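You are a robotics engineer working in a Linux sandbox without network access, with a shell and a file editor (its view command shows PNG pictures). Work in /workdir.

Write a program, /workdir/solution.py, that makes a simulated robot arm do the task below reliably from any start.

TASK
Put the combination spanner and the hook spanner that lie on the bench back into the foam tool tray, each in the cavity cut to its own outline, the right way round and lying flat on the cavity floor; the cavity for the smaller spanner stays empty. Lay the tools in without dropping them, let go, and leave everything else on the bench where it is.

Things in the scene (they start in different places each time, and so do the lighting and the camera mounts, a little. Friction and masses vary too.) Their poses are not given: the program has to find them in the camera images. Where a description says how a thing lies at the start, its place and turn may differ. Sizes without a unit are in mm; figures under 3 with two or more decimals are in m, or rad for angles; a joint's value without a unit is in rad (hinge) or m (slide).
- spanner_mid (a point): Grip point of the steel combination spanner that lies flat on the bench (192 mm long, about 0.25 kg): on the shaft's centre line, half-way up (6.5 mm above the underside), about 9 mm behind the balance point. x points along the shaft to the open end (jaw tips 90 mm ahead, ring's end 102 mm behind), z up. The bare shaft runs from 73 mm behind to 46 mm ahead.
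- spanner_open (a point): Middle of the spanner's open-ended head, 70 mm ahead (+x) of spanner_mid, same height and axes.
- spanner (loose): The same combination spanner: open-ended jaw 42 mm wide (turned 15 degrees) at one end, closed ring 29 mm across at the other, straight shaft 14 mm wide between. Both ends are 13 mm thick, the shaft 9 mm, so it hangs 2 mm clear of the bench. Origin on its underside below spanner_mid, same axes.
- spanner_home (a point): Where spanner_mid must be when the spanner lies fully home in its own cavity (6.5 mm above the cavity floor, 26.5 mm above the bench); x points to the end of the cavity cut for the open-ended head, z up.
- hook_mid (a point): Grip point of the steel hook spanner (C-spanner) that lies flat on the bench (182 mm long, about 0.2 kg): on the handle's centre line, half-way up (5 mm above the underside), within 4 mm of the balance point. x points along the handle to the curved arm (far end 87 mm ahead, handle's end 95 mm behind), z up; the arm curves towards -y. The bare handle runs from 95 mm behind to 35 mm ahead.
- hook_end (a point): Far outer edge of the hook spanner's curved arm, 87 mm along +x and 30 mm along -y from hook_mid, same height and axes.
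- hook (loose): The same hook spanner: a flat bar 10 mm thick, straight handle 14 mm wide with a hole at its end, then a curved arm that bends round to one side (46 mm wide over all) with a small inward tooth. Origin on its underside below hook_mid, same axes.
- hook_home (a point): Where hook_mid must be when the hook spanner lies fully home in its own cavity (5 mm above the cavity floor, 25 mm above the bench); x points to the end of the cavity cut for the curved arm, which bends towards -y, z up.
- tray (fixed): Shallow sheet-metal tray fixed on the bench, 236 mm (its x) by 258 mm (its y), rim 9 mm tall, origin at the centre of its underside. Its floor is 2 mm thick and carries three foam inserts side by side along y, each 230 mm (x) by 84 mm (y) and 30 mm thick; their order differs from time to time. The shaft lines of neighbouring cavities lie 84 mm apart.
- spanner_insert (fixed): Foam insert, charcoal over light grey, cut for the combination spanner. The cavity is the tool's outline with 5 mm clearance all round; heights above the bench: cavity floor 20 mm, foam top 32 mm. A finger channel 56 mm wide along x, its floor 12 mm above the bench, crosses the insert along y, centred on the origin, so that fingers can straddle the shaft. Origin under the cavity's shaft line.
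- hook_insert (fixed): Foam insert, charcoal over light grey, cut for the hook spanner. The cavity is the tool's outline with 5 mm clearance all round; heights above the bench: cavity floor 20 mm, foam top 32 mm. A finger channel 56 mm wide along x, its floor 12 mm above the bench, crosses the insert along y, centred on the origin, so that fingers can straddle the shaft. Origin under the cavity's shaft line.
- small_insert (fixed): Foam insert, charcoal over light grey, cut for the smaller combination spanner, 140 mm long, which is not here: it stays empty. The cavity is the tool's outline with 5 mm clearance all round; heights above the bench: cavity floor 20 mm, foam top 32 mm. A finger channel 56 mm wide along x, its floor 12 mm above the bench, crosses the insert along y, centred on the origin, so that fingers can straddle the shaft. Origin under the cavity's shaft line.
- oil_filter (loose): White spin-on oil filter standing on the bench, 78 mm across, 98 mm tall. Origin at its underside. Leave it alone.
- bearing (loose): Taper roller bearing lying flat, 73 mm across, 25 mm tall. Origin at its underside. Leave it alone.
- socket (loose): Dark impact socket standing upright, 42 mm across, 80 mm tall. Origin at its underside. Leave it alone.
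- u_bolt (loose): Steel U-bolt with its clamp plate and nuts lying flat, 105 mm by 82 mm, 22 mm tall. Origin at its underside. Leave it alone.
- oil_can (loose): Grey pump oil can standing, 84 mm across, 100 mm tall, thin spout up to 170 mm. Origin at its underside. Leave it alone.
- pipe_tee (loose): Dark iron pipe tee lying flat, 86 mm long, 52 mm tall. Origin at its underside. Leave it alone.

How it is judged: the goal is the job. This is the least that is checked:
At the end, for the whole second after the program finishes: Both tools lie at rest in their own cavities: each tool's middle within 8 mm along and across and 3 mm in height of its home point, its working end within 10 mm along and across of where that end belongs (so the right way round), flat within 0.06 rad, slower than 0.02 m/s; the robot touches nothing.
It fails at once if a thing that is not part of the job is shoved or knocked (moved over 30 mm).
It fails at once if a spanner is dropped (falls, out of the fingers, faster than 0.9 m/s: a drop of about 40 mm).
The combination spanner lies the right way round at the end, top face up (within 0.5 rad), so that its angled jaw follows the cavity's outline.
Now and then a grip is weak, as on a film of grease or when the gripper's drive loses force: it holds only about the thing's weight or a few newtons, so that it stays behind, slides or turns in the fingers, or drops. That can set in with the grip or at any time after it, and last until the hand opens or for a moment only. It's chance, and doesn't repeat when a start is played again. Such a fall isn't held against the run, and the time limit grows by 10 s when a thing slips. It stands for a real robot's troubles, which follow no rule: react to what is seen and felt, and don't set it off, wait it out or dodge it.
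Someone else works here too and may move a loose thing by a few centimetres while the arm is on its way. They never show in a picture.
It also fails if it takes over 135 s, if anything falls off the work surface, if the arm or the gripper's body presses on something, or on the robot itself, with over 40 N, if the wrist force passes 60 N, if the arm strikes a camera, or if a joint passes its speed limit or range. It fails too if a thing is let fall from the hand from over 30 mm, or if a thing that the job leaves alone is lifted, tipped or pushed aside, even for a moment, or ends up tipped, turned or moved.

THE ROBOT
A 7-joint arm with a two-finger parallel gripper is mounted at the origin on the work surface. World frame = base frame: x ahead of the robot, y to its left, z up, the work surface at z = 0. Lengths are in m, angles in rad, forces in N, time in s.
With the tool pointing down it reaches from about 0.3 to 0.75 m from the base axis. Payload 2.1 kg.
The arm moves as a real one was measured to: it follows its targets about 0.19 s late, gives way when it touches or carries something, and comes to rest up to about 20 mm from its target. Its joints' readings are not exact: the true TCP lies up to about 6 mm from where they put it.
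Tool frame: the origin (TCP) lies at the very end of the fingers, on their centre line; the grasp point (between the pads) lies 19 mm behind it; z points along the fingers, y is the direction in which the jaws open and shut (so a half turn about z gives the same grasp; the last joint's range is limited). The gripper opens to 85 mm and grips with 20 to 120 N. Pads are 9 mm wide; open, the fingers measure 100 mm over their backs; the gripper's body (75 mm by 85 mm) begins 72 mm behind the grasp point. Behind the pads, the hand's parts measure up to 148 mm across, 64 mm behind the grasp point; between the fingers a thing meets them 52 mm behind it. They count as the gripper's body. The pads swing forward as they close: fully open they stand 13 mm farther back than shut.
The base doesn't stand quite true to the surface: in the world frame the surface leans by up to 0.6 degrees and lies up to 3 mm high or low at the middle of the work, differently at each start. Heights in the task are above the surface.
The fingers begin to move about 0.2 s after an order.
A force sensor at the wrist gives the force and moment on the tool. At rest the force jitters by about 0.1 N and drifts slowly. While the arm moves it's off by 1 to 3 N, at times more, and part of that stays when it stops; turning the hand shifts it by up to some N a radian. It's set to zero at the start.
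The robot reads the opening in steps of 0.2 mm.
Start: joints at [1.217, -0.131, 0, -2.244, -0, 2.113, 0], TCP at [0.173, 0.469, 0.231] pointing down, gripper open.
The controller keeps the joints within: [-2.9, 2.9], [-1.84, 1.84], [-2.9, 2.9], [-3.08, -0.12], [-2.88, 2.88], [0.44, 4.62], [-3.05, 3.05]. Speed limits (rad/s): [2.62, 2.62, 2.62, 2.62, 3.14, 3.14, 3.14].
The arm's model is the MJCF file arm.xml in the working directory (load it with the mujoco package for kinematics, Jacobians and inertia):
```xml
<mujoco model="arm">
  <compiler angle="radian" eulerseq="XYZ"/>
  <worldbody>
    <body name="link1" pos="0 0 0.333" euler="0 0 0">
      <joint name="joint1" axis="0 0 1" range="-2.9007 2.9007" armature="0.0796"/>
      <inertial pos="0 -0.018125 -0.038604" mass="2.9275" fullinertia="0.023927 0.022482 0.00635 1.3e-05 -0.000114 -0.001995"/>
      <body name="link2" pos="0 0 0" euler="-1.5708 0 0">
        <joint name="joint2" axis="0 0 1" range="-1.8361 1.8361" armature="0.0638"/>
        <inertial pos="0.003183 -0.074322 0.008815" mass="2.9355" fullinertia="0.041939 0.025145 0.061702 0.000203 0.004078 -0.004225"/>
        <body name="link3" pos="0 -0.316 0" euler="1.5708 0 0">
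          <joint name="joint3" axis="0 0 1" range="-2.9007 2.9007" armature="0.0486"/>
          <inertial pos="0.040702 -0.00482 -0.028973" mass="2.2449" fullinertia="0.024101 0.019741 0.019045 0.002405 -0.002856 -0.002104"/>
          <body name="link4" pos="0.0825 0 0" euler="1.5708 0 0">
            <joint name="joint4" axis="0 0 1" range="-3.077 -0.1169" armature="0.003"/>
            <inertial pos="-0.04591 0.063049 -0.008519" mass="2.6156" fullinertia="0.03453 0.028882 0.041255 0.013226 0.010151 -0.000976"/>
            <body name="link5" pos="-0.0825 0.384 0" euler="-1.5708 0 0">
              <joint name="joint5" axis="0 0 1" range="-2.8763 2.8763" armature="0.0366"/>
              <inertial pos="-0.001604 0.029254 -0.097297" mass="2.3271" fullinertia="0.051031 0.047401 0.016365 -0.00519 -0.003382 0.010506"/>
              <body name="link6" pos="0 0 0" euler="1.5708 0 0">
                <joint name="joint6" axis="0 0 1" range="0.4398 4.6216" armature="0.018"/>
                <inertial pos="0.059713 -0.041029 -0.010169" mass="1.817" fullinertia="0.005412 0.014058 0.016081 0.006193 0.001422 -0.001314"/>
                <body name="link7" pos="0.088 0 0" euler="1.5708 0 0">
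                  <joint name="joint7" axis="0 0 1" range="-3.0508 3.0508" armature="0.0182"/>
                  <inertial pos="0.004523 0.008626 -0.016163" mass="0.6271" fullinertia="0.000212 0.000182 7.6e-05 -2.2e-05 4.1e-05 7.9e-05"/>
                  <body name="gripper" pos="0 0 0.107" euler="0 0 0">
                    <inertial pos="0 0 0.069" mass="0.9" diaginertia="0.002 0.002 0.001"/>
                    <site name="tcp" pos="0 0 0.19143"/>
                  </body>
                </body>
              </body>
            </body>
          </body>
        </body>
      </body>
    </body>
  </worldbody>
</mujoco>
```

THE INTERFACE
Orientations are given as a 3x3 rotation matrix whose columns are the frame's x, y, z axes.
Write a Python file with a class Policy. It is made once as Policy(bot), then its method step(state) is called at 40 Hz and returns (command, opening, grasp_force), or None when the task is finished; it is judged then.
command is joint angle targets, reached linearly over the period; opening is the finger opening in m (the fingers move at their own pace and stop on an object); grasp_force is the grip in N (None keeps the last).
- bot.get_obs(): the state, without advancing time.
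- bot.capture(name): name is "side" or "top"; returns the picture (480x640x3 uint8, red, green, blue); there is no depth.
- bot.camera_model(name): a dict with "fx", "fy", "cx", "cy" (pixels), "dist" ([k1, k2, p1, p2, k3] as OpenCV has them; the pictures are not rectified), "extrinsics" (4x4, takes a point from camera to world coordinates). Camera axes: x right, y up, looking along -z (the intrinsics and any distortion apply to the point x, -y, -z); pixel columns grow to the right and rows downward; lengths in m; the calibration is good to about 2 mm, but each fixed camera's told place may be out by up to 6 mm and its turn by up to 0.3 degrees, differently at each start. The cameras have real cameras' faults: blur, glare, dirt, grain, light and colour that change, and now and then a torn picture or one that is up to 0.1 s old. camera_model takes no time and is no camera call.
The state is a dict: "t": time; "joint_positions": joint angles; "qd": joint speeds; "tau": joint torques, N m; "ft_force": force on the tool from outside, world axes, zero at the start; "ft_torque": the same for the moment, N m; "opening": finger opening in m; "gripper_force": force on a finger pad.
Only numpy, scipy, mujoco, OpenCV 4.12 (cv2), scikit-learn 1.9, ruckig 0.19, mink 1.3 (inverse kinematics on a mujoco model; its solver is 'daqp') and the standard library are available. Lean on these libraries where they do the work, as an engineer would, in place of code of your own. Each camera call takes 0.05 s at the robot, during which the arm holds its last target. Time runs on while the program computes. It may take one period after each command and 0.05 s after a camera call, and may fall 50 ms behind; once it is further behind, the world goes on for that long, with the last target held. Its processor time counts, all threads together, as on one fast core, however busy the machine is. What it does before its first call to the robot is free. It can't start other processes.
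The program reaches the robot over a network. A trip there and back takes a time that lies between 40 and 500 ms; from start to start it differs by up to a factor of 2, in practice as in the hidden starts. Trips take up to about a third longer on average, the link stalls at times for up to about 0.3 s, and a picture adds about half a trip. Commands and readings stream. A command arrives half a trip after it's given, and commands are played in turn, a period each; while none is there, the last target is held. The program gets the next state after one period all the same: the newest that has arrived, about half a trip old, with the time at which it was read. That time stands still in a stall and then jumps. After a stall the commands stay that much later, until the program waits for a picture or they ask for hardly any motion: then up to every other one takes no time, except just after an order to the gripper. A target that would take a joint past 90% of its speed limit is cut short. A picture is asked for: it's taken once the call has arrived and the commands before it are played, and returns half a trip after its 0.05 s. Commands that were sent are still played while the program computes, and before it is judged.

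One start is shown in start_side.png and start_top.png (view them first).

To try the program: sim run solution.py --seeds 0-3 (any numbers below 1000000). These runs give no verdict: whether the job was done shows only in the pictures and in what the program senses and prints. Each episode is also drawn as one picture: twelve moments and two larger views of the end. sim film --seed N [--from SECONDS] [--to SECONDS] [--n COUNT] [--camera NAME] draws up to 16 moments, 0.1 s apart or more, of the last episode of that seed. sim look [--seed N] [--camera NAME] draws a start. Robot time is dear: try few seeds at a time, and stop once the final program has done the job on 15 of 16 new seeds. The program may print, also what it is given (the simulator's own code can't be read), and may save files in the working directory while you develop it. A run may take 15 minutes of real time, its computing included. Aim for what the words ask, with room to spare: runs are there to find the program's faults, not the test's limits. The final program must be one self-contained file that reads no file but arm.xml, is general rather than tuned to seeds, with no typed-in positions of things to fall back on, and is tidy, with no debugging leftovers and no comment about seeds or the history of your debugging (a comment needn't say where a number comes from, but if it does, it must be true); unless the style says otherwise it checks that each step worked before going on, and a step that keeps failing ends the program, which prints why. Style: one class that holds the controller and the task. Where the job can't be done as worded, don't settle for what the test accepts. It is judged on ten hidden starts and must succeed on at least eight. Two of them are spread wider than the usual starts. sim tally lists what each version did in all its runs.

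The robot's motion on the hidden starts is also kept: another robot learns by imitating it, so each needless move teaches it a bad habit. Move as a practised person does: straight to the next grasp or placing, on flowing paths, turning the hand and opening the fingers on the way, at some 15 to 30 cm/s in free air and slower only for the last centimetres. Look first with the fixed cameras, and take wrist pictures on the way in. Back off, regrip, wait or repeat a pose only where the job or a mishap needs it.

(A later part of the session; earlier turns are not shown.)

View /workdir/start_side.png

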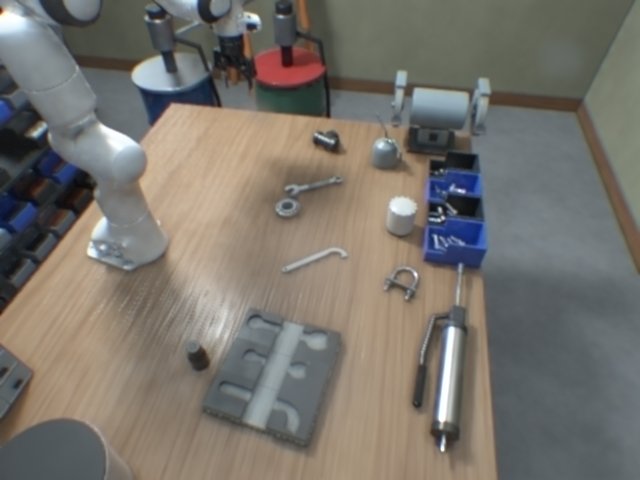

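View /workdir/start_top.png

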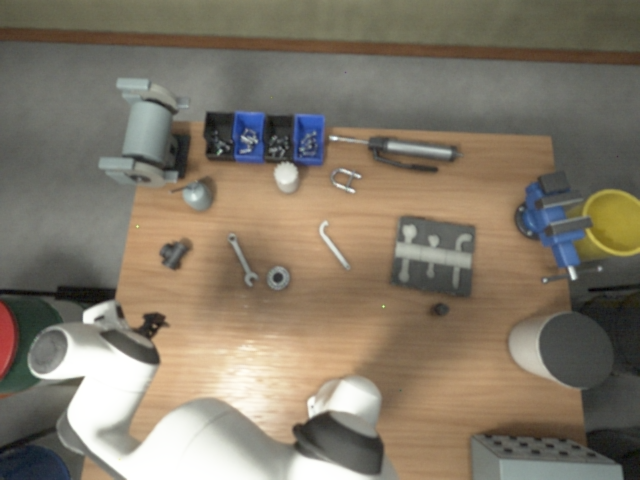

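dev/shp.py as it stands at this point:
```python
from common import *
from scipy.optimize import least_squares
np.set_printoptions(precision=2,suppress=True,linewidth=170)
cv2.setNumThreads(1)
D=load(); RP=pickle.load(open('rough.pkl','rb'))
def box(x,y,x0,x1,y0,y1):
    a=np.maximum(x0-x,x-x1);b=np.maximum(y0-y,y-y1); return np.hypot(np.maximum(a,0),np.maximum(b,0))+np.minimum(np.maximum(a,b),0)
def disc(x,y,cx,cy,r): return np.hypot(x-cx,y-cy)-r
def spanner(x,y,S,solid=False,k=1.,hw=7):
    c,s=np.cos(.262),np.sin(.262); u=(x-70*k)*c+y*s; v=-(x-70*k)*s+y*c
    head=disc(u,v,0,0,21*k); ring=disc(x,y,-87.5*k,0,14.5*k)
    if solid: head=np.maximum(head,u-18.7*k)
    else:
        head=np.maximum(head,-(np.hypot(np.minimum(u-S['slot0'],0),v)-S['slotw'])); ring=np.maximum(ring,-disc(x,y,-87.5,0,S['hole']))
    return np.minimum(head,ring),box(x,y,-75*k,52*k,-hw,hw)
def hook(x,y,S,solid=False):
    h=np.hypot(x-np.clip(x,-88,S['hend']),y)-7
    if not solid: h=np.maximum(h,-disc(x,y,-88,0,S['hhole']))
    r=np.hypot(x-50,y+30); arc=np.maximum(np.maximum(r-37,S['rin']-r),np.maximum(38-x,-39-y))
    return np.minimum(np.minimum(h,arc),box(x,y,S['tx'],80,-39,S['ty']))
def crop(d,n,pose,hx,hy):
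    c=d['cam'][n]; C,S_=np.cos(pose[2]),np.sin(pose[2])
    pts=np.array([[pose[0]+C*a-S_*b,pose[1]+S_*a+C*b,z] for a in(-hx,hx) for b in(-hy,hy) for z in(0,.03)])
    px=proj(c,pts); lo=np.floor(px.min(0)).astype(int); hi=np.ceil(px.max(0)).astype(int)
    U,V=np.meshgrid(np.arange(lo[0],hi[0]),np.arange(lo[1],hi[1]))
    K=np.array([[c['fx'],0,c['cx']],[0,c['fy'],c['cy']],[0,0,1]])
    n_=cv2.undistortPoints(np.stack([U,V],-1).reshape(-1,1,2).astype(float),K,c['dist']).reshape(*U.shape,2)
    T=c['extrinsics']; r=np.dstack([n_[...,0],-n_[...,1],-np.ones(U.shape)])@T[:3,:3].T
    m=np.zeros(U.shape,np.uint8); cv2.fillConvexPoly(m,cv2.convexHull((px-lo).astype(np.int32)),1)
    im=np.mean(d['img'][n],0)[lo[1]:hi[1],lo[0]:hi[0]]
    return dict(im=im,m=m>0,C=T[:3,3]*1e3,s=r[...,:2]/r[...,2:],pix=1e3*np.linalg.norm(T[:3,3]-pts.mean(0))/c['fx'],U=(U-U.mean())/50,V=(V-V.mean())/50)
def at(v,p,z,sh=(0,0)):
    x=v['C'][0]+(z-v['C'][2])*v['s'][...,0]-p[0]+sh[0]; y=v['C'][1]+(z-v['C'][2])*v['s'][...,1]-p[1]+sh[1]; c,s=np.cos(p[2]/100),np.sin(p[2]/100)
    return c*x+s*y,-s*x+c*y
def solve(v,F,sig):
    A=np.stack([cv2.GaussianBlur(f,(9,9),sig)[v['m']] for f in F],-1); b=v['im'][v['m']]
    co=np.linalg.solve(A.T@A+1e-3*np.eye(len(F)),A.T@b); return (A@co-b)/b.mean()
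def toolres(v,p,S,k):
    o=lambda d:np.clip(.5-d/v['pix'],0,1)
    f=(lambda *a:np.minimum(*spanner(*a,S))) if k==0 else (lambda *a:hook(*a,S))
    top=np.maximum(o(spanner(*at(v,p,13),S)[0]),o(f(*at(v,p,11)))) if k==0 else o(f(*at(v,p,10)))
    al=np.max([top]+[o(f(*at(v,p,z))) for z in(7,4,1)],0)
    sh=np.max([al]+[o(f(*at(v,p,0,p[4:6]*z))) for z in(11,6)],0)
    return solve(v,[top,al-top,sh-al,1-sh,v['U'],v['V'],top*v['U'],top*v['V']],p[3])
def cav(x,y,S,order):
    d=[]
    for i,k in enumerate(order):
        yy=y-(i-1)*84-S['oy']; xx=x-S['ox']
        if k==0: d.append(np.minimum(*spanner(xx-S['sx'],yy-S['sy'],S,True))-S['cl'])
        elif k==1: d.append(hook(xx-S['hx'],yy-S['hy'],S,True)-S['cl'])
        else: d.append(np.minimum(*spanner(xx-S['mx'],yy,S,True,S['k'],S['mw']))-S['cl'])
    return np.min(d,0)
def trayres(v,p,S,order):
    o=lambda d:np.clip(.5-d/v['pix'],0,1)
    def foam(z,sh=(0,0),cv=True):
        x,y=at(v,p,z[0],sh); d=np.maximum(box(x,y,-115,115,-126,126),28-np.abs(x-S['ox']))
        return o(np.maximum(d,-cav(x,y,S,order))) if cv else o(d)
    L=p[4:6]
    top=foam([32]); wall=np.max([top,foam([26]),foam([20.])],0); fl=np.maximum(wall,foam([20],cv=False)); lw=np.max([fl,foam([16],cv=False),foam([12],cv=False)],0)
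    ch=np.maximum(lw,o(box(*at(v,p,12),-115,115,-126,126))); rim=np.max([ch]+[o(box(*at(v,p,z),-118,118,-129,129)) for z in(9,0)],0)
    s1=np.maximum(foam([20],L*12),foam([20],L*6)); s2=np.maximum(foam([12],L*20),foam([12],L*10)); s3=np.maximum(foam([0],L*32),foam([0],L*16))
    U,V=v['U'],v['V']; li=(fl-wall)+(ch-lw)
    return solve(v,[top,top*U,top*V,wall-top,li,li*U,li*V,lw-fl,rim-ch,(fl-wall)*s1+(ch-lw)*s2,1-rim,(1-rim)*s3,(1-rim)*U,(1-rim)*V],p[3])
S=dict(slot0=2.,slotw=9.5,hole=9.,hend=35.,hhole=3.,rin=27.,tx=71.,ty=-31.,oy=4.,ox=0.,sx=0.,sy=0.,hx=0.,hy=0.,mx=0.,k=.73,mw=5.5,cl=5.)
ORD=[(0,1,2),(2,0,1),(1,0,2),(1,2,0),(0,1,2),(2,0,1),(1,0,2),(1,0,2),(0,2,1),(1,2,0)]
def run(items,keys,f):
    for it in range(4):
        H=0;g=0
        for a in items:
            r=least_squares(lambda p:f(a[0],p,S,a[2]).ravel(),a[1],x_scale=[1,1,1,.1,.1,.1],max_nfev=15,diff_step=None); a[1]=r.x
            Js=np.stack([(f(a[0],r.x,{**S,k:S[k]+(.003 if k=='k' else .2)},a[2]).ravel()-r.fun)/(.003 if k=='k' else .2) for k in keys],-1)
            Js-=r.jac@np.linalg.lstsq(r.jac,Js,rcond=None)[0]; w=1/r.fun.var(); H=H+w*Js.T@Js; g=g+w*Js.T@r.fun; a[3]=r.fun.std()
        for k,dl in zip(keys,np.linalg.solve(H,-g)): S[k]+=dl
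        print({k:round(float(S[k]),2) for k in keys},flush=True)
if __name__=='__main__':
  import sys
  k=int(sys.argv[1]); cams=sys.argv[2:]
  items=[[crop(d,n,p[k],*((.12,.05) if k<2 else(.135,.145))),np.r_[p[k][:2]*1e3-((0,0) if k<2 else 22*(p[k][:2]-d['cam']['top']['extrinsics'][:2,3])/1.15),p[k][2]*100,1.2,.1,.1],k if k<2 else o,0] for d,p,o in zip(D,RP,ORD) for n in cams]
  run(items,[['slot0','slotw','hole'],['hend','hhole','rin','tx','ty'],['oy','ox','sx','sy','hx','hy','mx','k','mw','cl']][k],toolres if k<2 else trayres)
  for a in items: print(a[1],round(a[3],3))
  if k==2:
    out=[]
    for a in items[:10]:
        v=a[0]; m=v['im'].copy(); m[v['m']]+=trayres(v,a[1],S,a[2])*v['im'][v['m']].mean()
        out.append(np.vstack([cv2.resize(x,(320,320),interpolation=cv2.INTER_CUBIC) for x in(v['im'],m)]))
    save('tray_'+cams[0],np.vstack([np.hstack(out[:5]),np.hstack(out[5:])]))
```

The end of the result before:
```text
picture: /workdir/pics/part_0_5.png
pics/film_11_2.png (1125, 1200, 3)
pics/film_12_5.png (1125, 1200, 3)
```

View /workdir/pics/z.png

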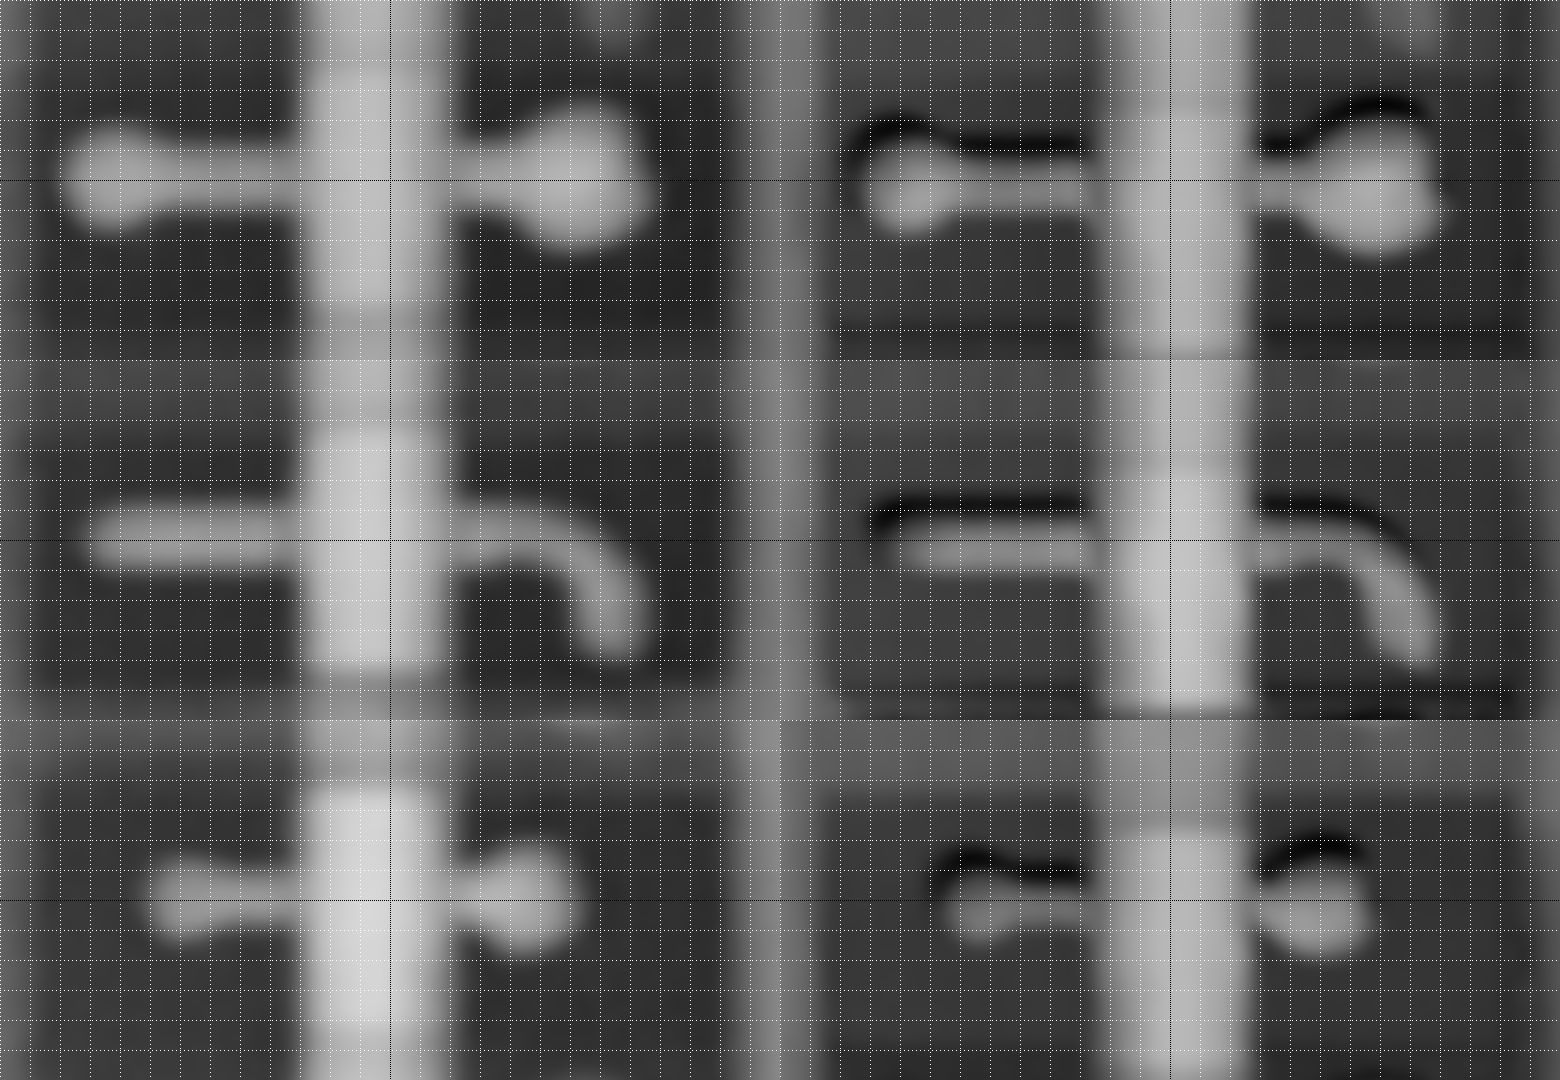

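```bash
cd /workdir/dev; cat > shp2.py <<'E'
from shp import *
import shp,sys
def rd(f): return [np.array(l.strip().split(']')[0][1:].split(),float) for l in open(f) if l.startswith('[')]
def sp(x,y,k,hw):
    c,s=np.cos(.262),np.sin(.262); u=(x-70*k)*c+y*s; v=-(x-70*k)*s+y*c
    return np.min([np.maximum(disc(u,v,0,0,21*k),u-S['cut']*k),disc(x,y,-87.5*k,0,14.5*k),box(x,y,-75*k,52*k,-hw,hw)],0) 
def cav(x,y,S_,order):
    d=[]
    for i,k in enumerate(order):
        yy=y-(i-1)*84-S_['oy']; xx=x-S_['ox']
        c,s=np.cos(.262),np.sin(.262)
        def sp(x,y,k,hw):
            u=(x-70*k)*c+y*s; v=-(x-70*k)*s+y*c
            return np.min([np.maximum(disc(u,v,0,0,21*k),u-S_['cut']*k),disc(x,y,-87.5*k,0,14.5*k),box(x,y,-75*k,52*k,-hw,hw)],0) 
        if k==0: d.append(sp(xx-S_['sx'],yy-S_['sy'],1,7)-S_['cl'])
        elif k==1: d.append(hook(xx-S_['hx'],yy-S_['hy'],S_,True)-S_['cl'])
        else: d.append(sp(xx-S_['mx'],yy,S_['k'],S_['mw'])-S_['cl'])
    return np.min(d,0)
def trayres(v,p,S,order):
    o=lambda d:np.clip(.5-d/v['pix'],0,1)
    def foam(z,sh=(0,0),cv=True):
        x,y=at(v,p,z,sh); d=np.maximum(box(x,y,-S['X'],S['X'],-S['Y'],S['Y']),S['ch']-np.abs(x-S['ox']))
        return o(np.maximum(d,-cav(x,y,S,order))) if cv else o(d)
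    L=p[4:6]
    top=foam(32); wall=np.maximum(top,foam(S['zc'])); w2=np.maximum(wall,foam(20)); fl=np.maximum(w2,foam(20,cv=False)); lw=np.max([fl,foam(12,cv=False)],0)
    ch=np.maximum(lw,o(box(*at(v,p,12),-S['X'],S['X'],-S['Y'],S['Y']))); rim=np.max([ch]+[o(box(*at(v,p,z),-118,118,-129,129)) for z in(9,0)],0)
    s1=np.maximum(foam(20,L*12),foam(20,L*6)); s2=np.maximum(foam(12,L*20),foam(12,L*10)); s3=np.maximum(foam(0,L*32),foam(0,L*16))
    U,V=v['U'],v['V']; li=(fl-w2)+(ch-lw)
    out=1-o(box(*at(v,p,32),-S['X'],S['X'],-S['Y'],S['Y'])-3)
    lo=w2-wall+lw-fl
    return solve(v,[top,top*U,top*V,top*U*U,top*U*V,top*V*V,wall-top,fl-w2,ch-lw,li*U,li*V,lo*out,lo*(1-out),rim-ch,(fl-w2)*s1,(ch-lw)*s2,1-rim,(1-rim)*s3,(1-rim)*U,(1-rim)*V],p[3])
S.update(slot0=.7,slotw=9,hole=10,hend=37,hhole=3.7,rin=26,tx=70.5,ty=-31,oy=9,k=.72,mw=4.5,cut=16.,zc=25.,X=115.,Y=126.,ch=28.)
n=sys.argv[1]; g=float(sys.argv[2])
items=[[crop(d,n,np.r_[p[:2]/1e3,p[2]/100],.135,.145),np.r_[p[:3],1.2,p[4:]],o,0] for d,p,o in zip(D,rd('a2' if n=='top' else 'a3'),ORD)]
for a in items: a[0]['im']=(a[0]['im']/255)**g*255
run(items,['oy','ox','sx','sy','hx','hy','mx','k','mw','cl','cut','zc','X','Y','ch','tx','ty','rin'],trayres)
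for a in items: print(a[1],round(a[3],3))
out=[]
for a in items[:10]:
    v=a[0]; m=v['im'].copy(); m[v['m']]+=trayres(v,a[1],S,a[2])*v['im'][v['m']].mean()
    out.append(np.vstack([cv2.resize((np.maximum(x,0)/255)**(1/g)*255,(320,320),interpolation=cv2.INTER_CUBIC) for x in(v['im'],m)]))
save('tray_'+n+sys.argv[2],np.vstack([np.hstack(out[:5]),np.hstack(out[5:])]))
E
export OMP_NUM_THREADS=1 OPENBLAS_NUM_THREADS=1; (python shp2.py top 1 >b0 & python shp2.py top 2.2 >b1 & python shp2.py side 1 >b2 & python shp2.py side 2.2 >b3; wait); tail -n 11 b0 b1 b2 b3
```

View /workdir/pics/tray_side1.png

```text
==> b0 <==
{'oy': 8.08, 'ox': -0.66, 'sx': -0.99, 'sy': -0.22, 'hx': -1.28, 'hy': -0.29, 'mx': 0.25, 'k': 0.71, 'mw': 4.6, 'cl': 3.65, 'cut': 16.65, 'zc': 28.69, 'X': 117.1, 'Y': 125.97, 'ch': 26.28, 'tx': 72.9, 'ty': -7.51, 'rin': 26.45}
[ 493.59 -115.32   22.32    1.7     0.75    0.39] 0.06
[ 609.56 -159.26  -25.06    1.45   -0.46    0.9 ] 0.045
[ 572.16 -230.36  -21.05    1.63    0.1     0.95] 0.061
[ 456.36 -157.42    3.97    1.6     0.46    0.76] 0.051
[ 572.78 -152.88  -21.      2.08    0.12   -0.01] 0.065
[ 613.36 -244.2   -11.66    1.41   -0.32    0.94] 0.047
[ 504.01 -270.8    -5.41    2.03    0.23    0.14] 0.076
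[ 515.94 -253.03   13.96    1.8     0.27    0.62] 0.088
[ 552.94 -203.77   13.45    1.38   -0.43    0.86] 0.048
[ 613.66 -258.17  -13.98    1.62    0.65    0.46] 0.053

==> b1 <==
{'oy': 9.08, 'ox': -1.25, 'sx': -1.02, 'sy': -0.17, 'hx': -0.99, 'hy': -0.2, 'mx': 0.1, 'k': 0.71, 'mw': 4.51, 'cl': 3.69, 'cut': 16.62, 'zc': 27.64, 'X': 116.14, 'Y': 126.13, 'ch': 26.13, 'tx': 72.12, 'ty': -28.62, 'rin': 26.12}
{'oy': 8.85, 'ox': -1.52, 'sx': -1.12, 'sy': -0.07, 'hx': -1.09, 'hy': -0.29, 'mx': 0.14, 'k': 0.71, 'mw': 4.64, 'cl': 3.16, 'cut': 16.26, 'zc': 29.99, 'X': 116.61, 'Y': 126.11, 'ch': 25.39, 'tx': 74.1, 'ty': -19.01, 'rin': 26.31}

==> b2 <==
{'oy': 9.33, 'ox': 0.38, 'sx': -1.21, 'sy': 0.25, 'hx': -1.14, 'hy': 0.41, 'mx': -0.12, 'k': 0.72, 'mw': 4.78, 'cl': 4.03, 'cut': 16.03, 'zc': 23.82, 'X': 115.91, 'Y': 126.92, 'ch': 27.06, 'tx': 72.93, 'ty': -29.19, 'rin': 25.41}
{'oy': 9.31, 'ox': 0.3, 'sx': -1.53, 'sy': 0.29, 'hx': -1.51, 'hy': 0.45, 'mx': -0.44, 'k': 0.72, 'mw': 4.8, 'cl': 3.88, 'cut': 16.19, 'zc': 22.94, 'X': 116.14, 'Y': 126.99, 'ch': 26.65, 'tx': 74.89, 'ty': -24.66, 'rin': 25.66}
{'oy': 9.21, 'ox': 0.2, 'sx': -1.57, 'sy': 0.35, 'hx': -1.36, 'hy': 0.41, 'mx': -0.51, 'k': 0.72, 'mw': 4.88, 'cl': 3.83, 'cut': 16.22, 'zc': 22.87, 'X': 116.27, 'Y': 127.05, 'ch': 26.34, 'tx': 73.99, 'ty': 352.52, 'rin': 25.97}

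==> b3 <==
{'oy': 9.26, 'ox': 0.81, 'sx': -1.48, 'sy': 0.15, 'hx': -1.57, 'hy': 0.5, 'mx': -0.34, 'k': 0.72, 'mw': 4.77, 'cl': 3.57, 'cut': 15.89, 'zc': 25.72, 'X': 115.89, 'Y': 126.5, 'ch': 26.61, 'tx': 72.23, 'ty': -31.44, 'rin': 25.37}
{'oy': 8.92, 'ox': 1.09, 'sx': -1.71, 'sy': 0.33, 'hx': -2.21, 'hy': 0.75, 'mx': -0.53, 'k': 0.71, 'mw': 4.93, 'cl': 3.09, 'cut': 15.89, 'zc': 24.25, 'X': 116.3, 'Y': 126.71, 'ch': 25.89, 'tx': 77.05, 'ty': -24.92, 'rin': 25.63}
Traceback (most recent call last):
  File "/workdir/dev/shp2.py", line 36, in <module>
    run(items,['oy','ox','sx','sy','hx','hy','mx','k','mw','cl','cut','zc','X','Y','ch','tx','ty','rin'],trayres)
    ~~~^^^^^^^^^^^^^^^^^^^^^^^^^^^^^^^^^^^^^^^^^^^^^^^^^^^^^^^^^^^^^^^^^^^^^^^^^^^^^^^^^^^^^^^^^^^^^^^^^^^^^^^^^^
  File "/workdir/dev/shp.py", line 73, in run
    for k,dl in zip(keys,np.linalg.solve(H,-g)): S[k]+=dl
                         ~~~~~~~~~~~~~~~^^^^^^
numpy.linalg.LinAlgError: Singular matrix
Traceback (most recent call last):
  File "/workdir/dev/shp2.py", line 36, in <module>
    run(items,['oy','ox','sx','sy','hx','hy','mx','k','mw','cl','cut','zc','X','Y','ch','tx','ty','rin'],trayres)
    ~~~^^^^^^^^^^^^^^^^^^^^^^^^^^^^^^^^^^^^^^^^^^^^^^^^^^^^^^^^^^^^^^^^^^^^^^^^^^^^^^^^^^^^^^^^^^^^^^^^^^^^^^^^^^
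  File "/workdir/dev/shp.py", line 73, in run
    for k,dl in zip(keys,np.linalg.solve(H,-g)): S[k]+=dl
                         ~~~~~~~~~~~~~~~^^^^^^
numpy.linalg.LinAlgError: Singular matrix
Traceback (most recent call last):
  File "/workdir/dev/shp2.py", line 36, in <module>
    run(items,['oy','ox','sx','sy','hx','hy','mx','k','mw','cl','cut','zc','X','Y','ch','tx','ty','rin'],trayres)
    ~~~^^^^^^^^^^^^^^^^^^^^^^^^^^^^^^^^^^^^^^^^^^^^^^^^^^^^^^^^^^^^^^^^^^^^^^^^^^^^^^^^^^^^^^^^^^^^^^^^^^^^^^^^^^
  File "/workdir/dev/shp.py", line 73, in run
    for k,dl in zip(keys,np.linalg.solve(H,-g)): S[k]+=dl
                         ~~~~~~~~~~~~~~~^^^^^^
numpy.linalg.LinAlgError: Singular matrix
```

```text
The path /workdir/pics/tray_side1.png does not exist. Please provide a valid path.
```

```bash
cd /workdir/dev; sed -i "s/^run(items.*/run(items,sys.argv[3].split(','),trayres)/" shp2.py; sed -i 's/for it in range(4)/for it in range(2)/' shp.py
sed -i "s/^    out.append(np.vstack.*/    out.append(np.vstack([cv2.resize(x,(400,400),interpolation=cv2.INTER_CUBIC) for x in(v['im'],m,128+4*(v['im']-m))]))/; s/^save(.*/save('tray_'+n+sys.argv[2],np.hstack([out[i] for i in(0,3,7,9)]))/" shp2.py
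export OMP_NUM_THREADS=1 OPENBLAS_NUM_THREADS=1; (python shp2.py top 1 oy,ox,zc >b0 & python shp2.py side 1 oy,ox,zc >b2; wait); tail -n 11 b0 b2
```

View /workdir/pics/tray_side1.png

```text
==> b0 <==
{'oy': 8.67, 'ox': -0.96, 'zc': 23.68}
[ 494.95 -115.53   22.33    1.68    0.73    0.48] 0.062
[ 610.16 -159.37  -24.99    1.54   -0.46    0.92] 0.048
[ 573.38 -230.8   -21.14    1.76    0.17    0.91] 0.062
[ 457.73 -157.46    4.02    1.7     0.53    0.7 ] 0.054
[ 573.83 -152.88  -21.06    1.97    0.32    0.03] 0.068
[ 614.3  -244.55  -11.57    1.54   -0.32    0.89] 0.048
[ 505.04 -271.2    -5.71    1.93    0.44    0.12] 0.08
[ 517.04 -252.81   13.82    1.83    0.35    0.67] 0.093
[ 553.01 -204.18   13.39    1.42   -0.52    0.83] 0.049
[ 614.81 -258.28  -13.89    1.6     0.68    0.42] 0.055

==> b2 <==
{'oy': 10.1, 'ox': -0.66, 'zc': 20.71}
[ 498.77 -132.02   22.41    2.14   -0.15   -1.36] 0.082
[ 603.08 -161.54  -24.55    1.51   -0.46    0.84] 0.074
[ 571.74 -231.33  -20.7     1.79   -0.03    1.07] 0.063
[ 459.26 -159.3     4.5     1.87    0.48    0.7 ] 0.076
[ 567.16 -153.11  -21.13    1.6    -0.87    0.06] 0.077
[ 622.33 -252.47  -10.6     2.63    0.21   -0.78] 0.091
[ 500.59 -264.9    -6.21    1.87   -0.81    0.44] 0.09
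[ 516.13 -260.35   14.08    2.34    0.57   -0.32] 0.1
[ 548.58 -207.31   15.05    1.98    0.16    1.32] 0.063
[ 611.35 -256.95  -13.26    1.8     0.62    0.43] 0.067
```

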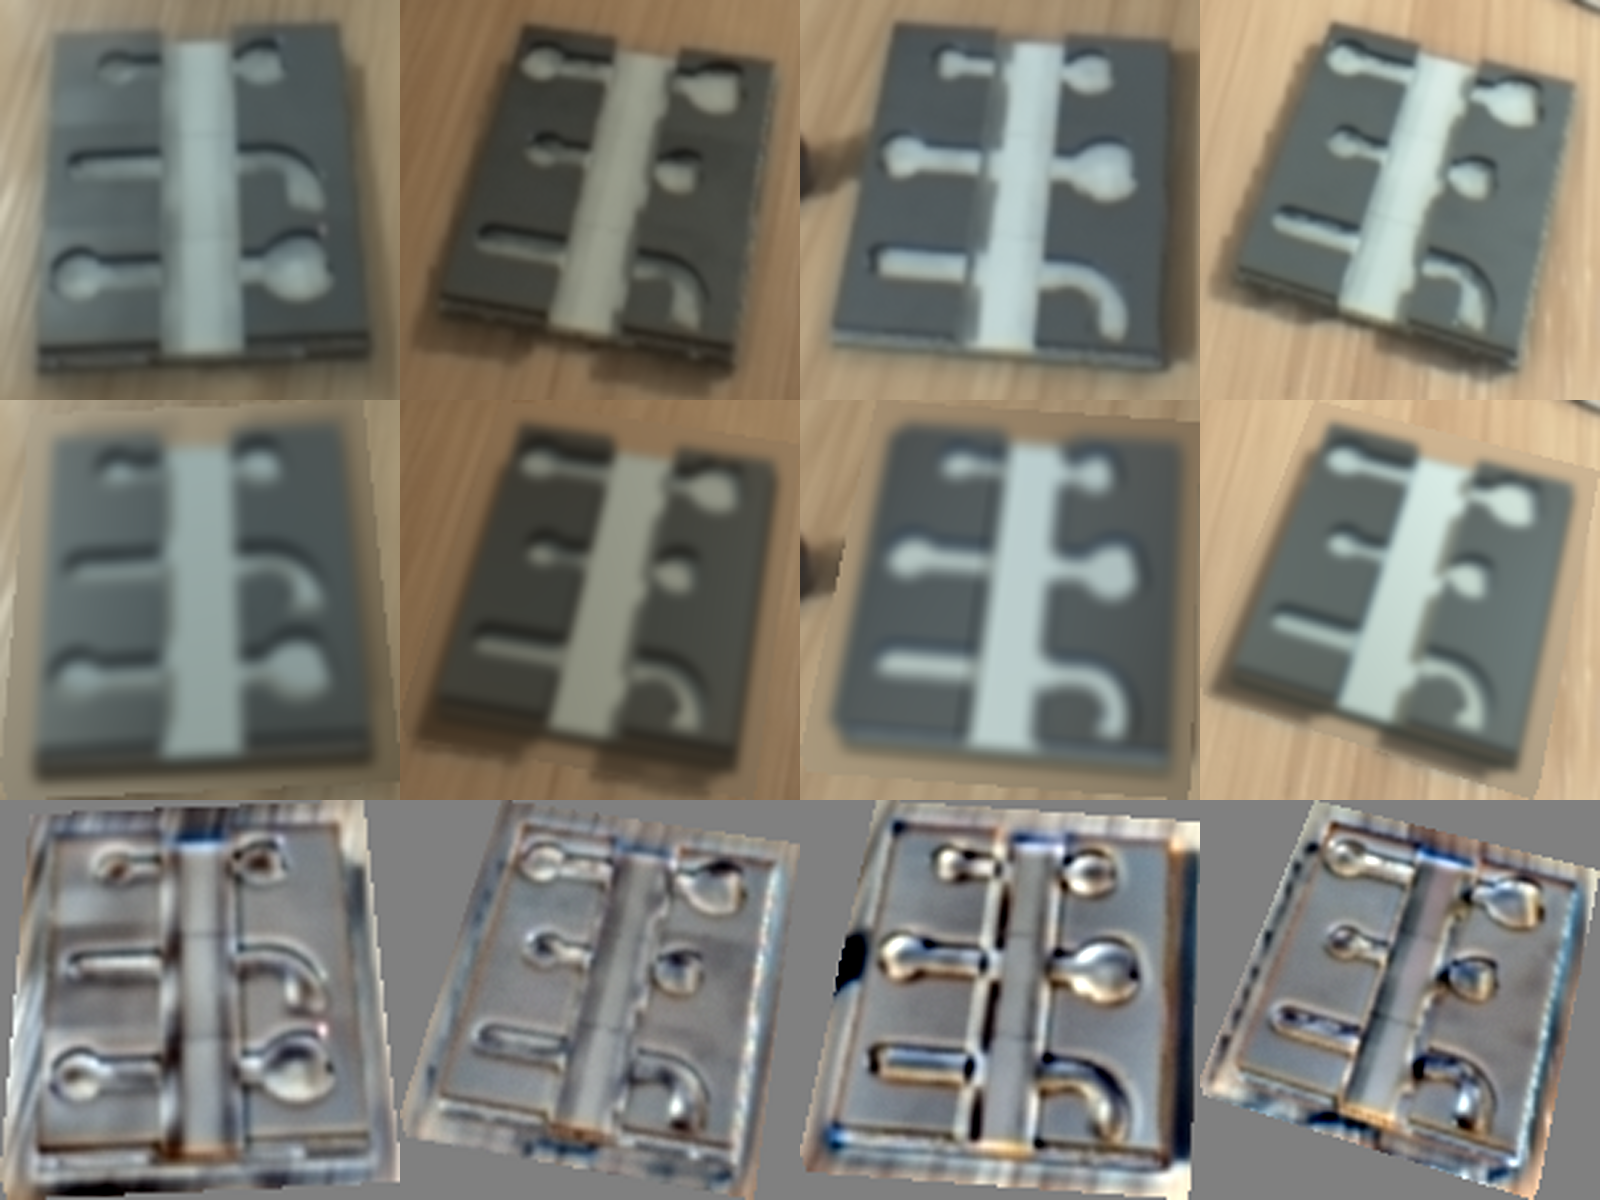

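```bash
cd /workdir/dev; cat > shp3.py <<'E'
from shp import *
import sys
def rd(f): return [np.array(l.strip().split(']')[0][1:].split(),float) for l in open(f) if l.startswith('[')]
def cav(x,y,S_,order):
    d=[]
    for i,k in enumerate(order):
        yy=y-(i-1)*84-S_['oy']; xx=x-S_['ox']
        c,s=np.cos(.262),np.sin(.262)
        def sp(x,y,k,hw):
            u=(x-70*k)*c+y*s; v=-(x-70*k)*s+y*c
            return np.min([np.maximum(disc(u,v,0,0,21*k),u-S_['cut']*k),disc(x,y,-87.5*k,0,14.5*k),box(x,y,-75*k,52*k,-hw,hw)],0) 
        if k==0: d.append(sp(xx-S_['sx'],yy-S_['sy'],1,7)-S_['cl'])
        elif k==1: d.append(np.minimum(hook(xx-S_['hx'],yy-S_['hy'],S_,True),box(xx,yy,71,80,-36,-15))-S_['cl'])
        else: d.append(sp(xx-S_['mx'],yy,S_['k'],S_['mw'])-S_['cl'])
    return np.min(d,0)
def hp(f): return f-cv2.GaussianBlur(f,(0,0),HP)
HP=float(sys.argv[2])
def solve(v,F,sig):
    A=np.stack([hp(cv2.GaussianBlur(f,(9,9),sig))[v['m']] for f in F],-1); b=hp(v['im'])[v['m']]
    co=np.linalg.solve(A.T@A+1e-2*np.eye(len(F)),A.T@b); return (A@co-b)/b.std()
def trayres(v,p,S,order):
    o=lambda d:np.clip(.5-d/v['pix'],0,1)
    def sd(z,cv=True):
        x,y=at(v,p,z); d=np.maximum(box(x,y,-S['X'],S['X'],-S['Y'],S['Y']),S['ch']-np.abs(x-S['ox']))
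        return np.maximum(d,-cav(x,y,S,order)) if cv else d
    foam=lambda *a,**k:o(sd(*a,**k))
    top=foam(32); wall=np.maximum(top,foam(S['zc'])); w2=np.maximum(wall,foam(20)); fl=np.maximum(w2,foam(20,cv=False)); lw=np.max([fl,foam(12,cv=False)],0)
    ch=np.maximum(lw,o(box(*at(v,p,12),-S['X'],S['X'],-S['Y'],S['Y']))); rim=np.max([ch]+[o(box(*at(v,p,z),-118,118,-129,129)) for z in(9,0)],0)
    U,V=v['U'],v['V']; li=(fl-w2)+(ch-lw)
    out=1-o(box(*at(v,p,32),-S['X'],S['X'],-S['Y'],S['Y'])-1)
    lo=w2-wall+lw-fl
    g=cv2.GaussianBlur(w2,(0,0),2.5); gy,gx=np.gradient(g)
    g2=cv2.GaussianBlur(rim,(0,0),2.5); hy,hx=np.gradient(g2); bg=1-rim; gx*=5;gy*=5;hx*=5;hy*=5
    return solve(v,[top,top*U,top*V,wall-top,(wall-top)*gx,fl-w2,ch-lw,li*g,li*gx,li*gy,lo*out,lo*(1-out),lo*gx,rim-ch,bg*hx,bg*hy,bg*g2],p[3])
S.update(slot0=.7,slotw=9,hole=10,hend=37,hhole=3.7,rin=26,tx=70.5,ty=-31,oy=9,k=.72,mw=4.8,cut=16.,zc=23.,X=115.,Y=126.,ch=28.)
n=sys.argv[1]
items=[[crop(d,n,np.r_[p[:2]/1e3,p[2]/100],.135,.145),np.r_[p[:3],1.,0,0],o,0] for d,p,o in zip(D,rd('a2' if n=='top' else 'a3'),ORD)]
run(items,sys.argv[3].split(','),trayres)
out=[]
for a in items:
    v=a[0]; b=hp(v['im']); r=np.zeros_like(b); r[v['m']]=trayres(v,a[1],S,a[2])*b[v['m']].std(); k=35/b.std()
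    out.append(np.vstack([cv2.resize(128+k*x,(400,400),interpolation=cv2.INTER_CUBIC) for x in(b,b+r,r)]))
    inner=box(*at(v,a[1],32),-108,100,-119,119)<0; res=[]
    for m in(inner,~inner):
        vv={**v,'m':v['m']&m}; res.append(least_squares(lambda p:trayres(vv,np.r_[p,a[1][3]],S,a[2]).ravel(),a[1][:3],max_nfev=10).x-a[1][:3])
    print(a[1][:4],round(a[3],3),*res)
save('tray_'+n+sys.argv[2],np.hstack([out[i] for i in(0,3,7,9)]))
E
export OMP_NUM_THREADS=1 OPENBLAS_NUM_THREADS=1; (python shp3.py top 1.5 oy,ox,zc >b0 & python shp3.py side 1.5 oy,ox,zc >b1 &python shp3.py top 1.51 oy,ox,sx,sy,hx,hy,mx,k,mw,cl,cut,zc,X,Y,ch >b2 & python shp3.py side 1.51 oy,ox,sx,sy,hx,hy,mx,k,mw,cl,cut,zc,X,Y,ch >b3; wait); tail -n 11 b0 b1 b2 b3
```

View /workdir/pics/tray_side1.5.png

```text
==> b0 <==
{'oy': 7.35, 'ox': -0.21, 'zc': 24.86}
[ 491.53 -114.73   22.26    1.04] 0.427 [0.19 0.1  0.06] [0.34 0.38 0.27]
[ 609.93 -159.27  -24.56    1.08] 0.421 [ 0.04 -0.07  0.03] [ 0.02  0.59 -0.31]
[ 571.49 -230.26  -20.73    1.09] 0.547 [ 0.23 -0.02  0.03] [1.11 0.05 0.18]
[ 455.12 -157.27    3.81    1.13] 0.49 [ 0.13 -0.1   0.09] [1.96 0.39 0.2 ]
[ 565.88 -151.88  -21.11   -2.68] 0.569 [ 0.58  0.21 -0.08] [-1.58  0.53  0.4 ]
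[ 613.68 -244.52  -11.22    1.09] 0.399 [ 0.16 -0.26  0.1 ] [-0.43  1.08 -0.77]
[ 500.04 -270.85   -5.44   -2.5 ] 0.658 [-0.43  0.28 -0.06] [-0.48  0.19 -0.36]
[ 511.24 -255.68   13.81    1.09] 0.515 [-0.37  0.95  0.04] [ 0.89 -0.72  0.85]
[ 553.55 -205.22   13.66    1.01] 0.543 [ 0.15 -0.14  0.08] [ 0.25  0.67 -0.02]
[ 612.88 -257.64  -13.73    1.13] 0.515 [0.14 0.15 0.09] [ 0.74  0.51 -0.24]

==> b1 <==
{'oy': 8.25, 'ox': 0.39, 'zc': 24.04}
[ 498.35 -129.66   22.01    1.12] 0.502 [-0.19 -0.05 -0.05] [ 0.06 -0.12  0.04]
[ 603.42 -160.44  -24.45    1.06] 0.546 [-0.24  0.15 -0.02] [ 0.62 -0.44  0.08]
[ 572.56 -230.55  -19.96    1.2 ] 0.548 [ 0.09 -0.4  -0.19] [-0.02  0.36  0.09]
[ 459.34 -158.42    4.28  -11.16] 0.637 [ 0.65 -1.22  0.25] [-0.12  0.57 -0.15]
[ 567.51 -152.63  -21.14    1.06] 0.533 [-0.19  0.14 -0.05] [ 0.03 -0.34  0.09]
[ 617.83 -248.93  -10.35   -3.17] 0.646 [-0.7  -0.25  0.06] [ 0.19  0.08 -0.2 ]
[ 500.89 -264.45   -6.35    1.13] 0.559 [-0.29  0.25  0.  ] [ 0.57 -0.37 -0.05]
[ 508.6  -261.4    14.24   -2.58] 0.609 [-0.22 -0.14 -0.03] [0.3  0.04 0.14]
[ 545.71 -206.53   14.17   -2.65] 0.621 [-0.22  0.53 -0.26] [-0.84 -0.2   0.42]
[ 610.66 -256.29  -13.4     1.27] 0.605 [ 0.46 -0.62  0.12] [-1.06  0.5  -0.52]

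==> b2 <==
{'oy': 7.43, 'ox': -0.25, 'sx': -0.39, 'sy': -0.13, 'hx': -0.02, 'hy': -0.03, 'mx': 0.69, 'k': 0.73, 'mw': 4.84, 'cl': 5.36, 'cut': 16.16, 'zc': 23.85, 'X': 115.33, 'Y': 125.74, 'ch': 28.14}
[ 491.6  -114.73   22.41    1.02] 0.426 [0.18 0.01 0.  ] [0.05 0.41 0.26]
[ 610.26 -159.13  -24.62    1.09] 0.418 [ 0.04 -0.1   0.  ] [ 0.26  0.33 -0.19]
[ 571.72 -230.25  -20.67    1.09] 0.543 [ 0.21 -0.09  0.05] [-0.36  0.52  0.24]
[ 455.23 -157.23    3.86    1.11] 0.483 [ 0.12 -0.14  0.01] [-0.88  0.54  0.17]
[ 566.31 -151.86  -21.     -2.68] 0.566 [ 0.25  0.31 -0.09] [-1.12  0.28  0.28]
[ 613.82 -244.5   -11.3     1.07] 0.398 [ 0.14 -0.11  0.07] [-0.44  1.06 -0.6 ]
[ 500.23 -270.97   -5.5    -2.5 ] 0.655 [ 0.01  0.31 -0.12] [-0.33  0.33 -0.27]
[ 511.37 -255.92   13.94    1.09] 0.511 [-0.5   1.1  -0.02] [ 1.09 -0.24  0.7 ]
[ 553.72 -205.25   13.72    1.02] 0.542 [ 0.18 -0.21  0.03] [ 0.05  0.76 -0.13]
[ 613.11 -257.59  -13.81    1.12] 0.509 [ 0.18 -0.01  0.13] [ 0.17  0.5  -0.17]

==> b3 <==
{'oy': 7.61, 'ox': 0.66, 'sx': -0.62, 'sy': 0.28, 'hx': -0.33, 'hy': 0.22, 'mx': -0.11, 'k': 0.73, 'mw': 4.95, 'cl': 4.98, 'cut': 15.4, 'zc': 23.98, 'X': 115.13, 'Y': 126.66, 'ch': 27.83}
[ 498.3  -129.39   22.06    1.15] 0.502 [-0.1  -0.1   0.04] [-0.1   0.02  0.01]
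[ 603.59 -160.01  -24.47    1.06] 0.531 [-0.15  0.16  0.02] [ 0.67 -0.29 -0.  ]
[ 572.51 -230.18  -19.95    1.21] 0.542 [ 0.31 -0.42 -0.2 ] [0.03 0.52 0.11]
[ 459.52 -158.      4.25  -11.16] 0.642 [ 0.54 -1.03  0.19] [-0.38  0.63 -0.27]
[ 567.6  -152.24  -21.1     1.07] 0.529 [-0.14  0.19  0.03] [ 0.01 -0.32  0.05]
[ 617.87 -248.44  -10.35   -3.17] 0.639 [-0.31 -0.11  0.05] [ 0.11  0.15 -0.21]
[ 500.99 -263.98   -6.39    1.12] 0.552 [-0.29  0.17  0.02] [ 0.51 -0.29 -0.07]
[ 508.52 -261.01   14.28   -2.58] 0.604 [-0.11 -0.02  0.  ] [0.21 0.04 0.16]
[ 545.75 -206.09   14.2    -2.65] 0.618 [-0.27  0.63 -0.13] [-0.93 -0.13  0.37]
[ 610.67 -255.85  -13.43    1.27] 0.596 [ 0.33 -0.62  0.09] [-1.01  0.39 -0.29]
```

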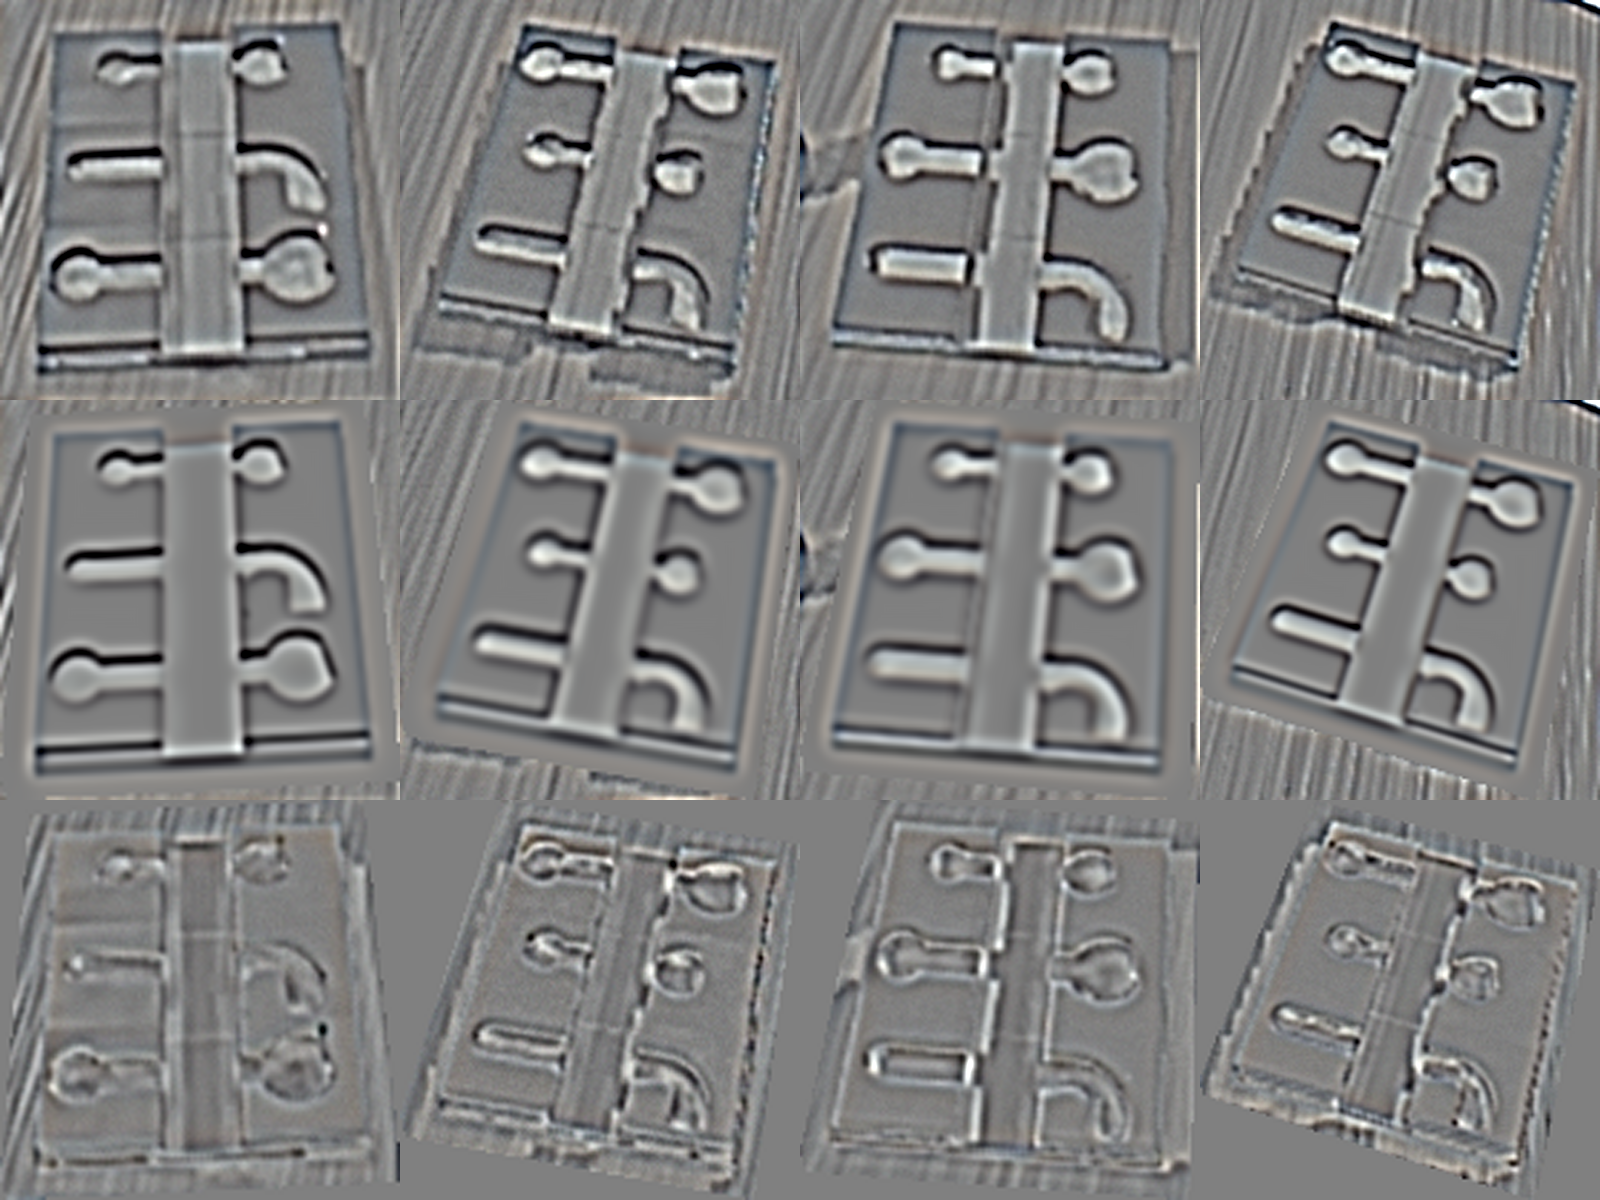

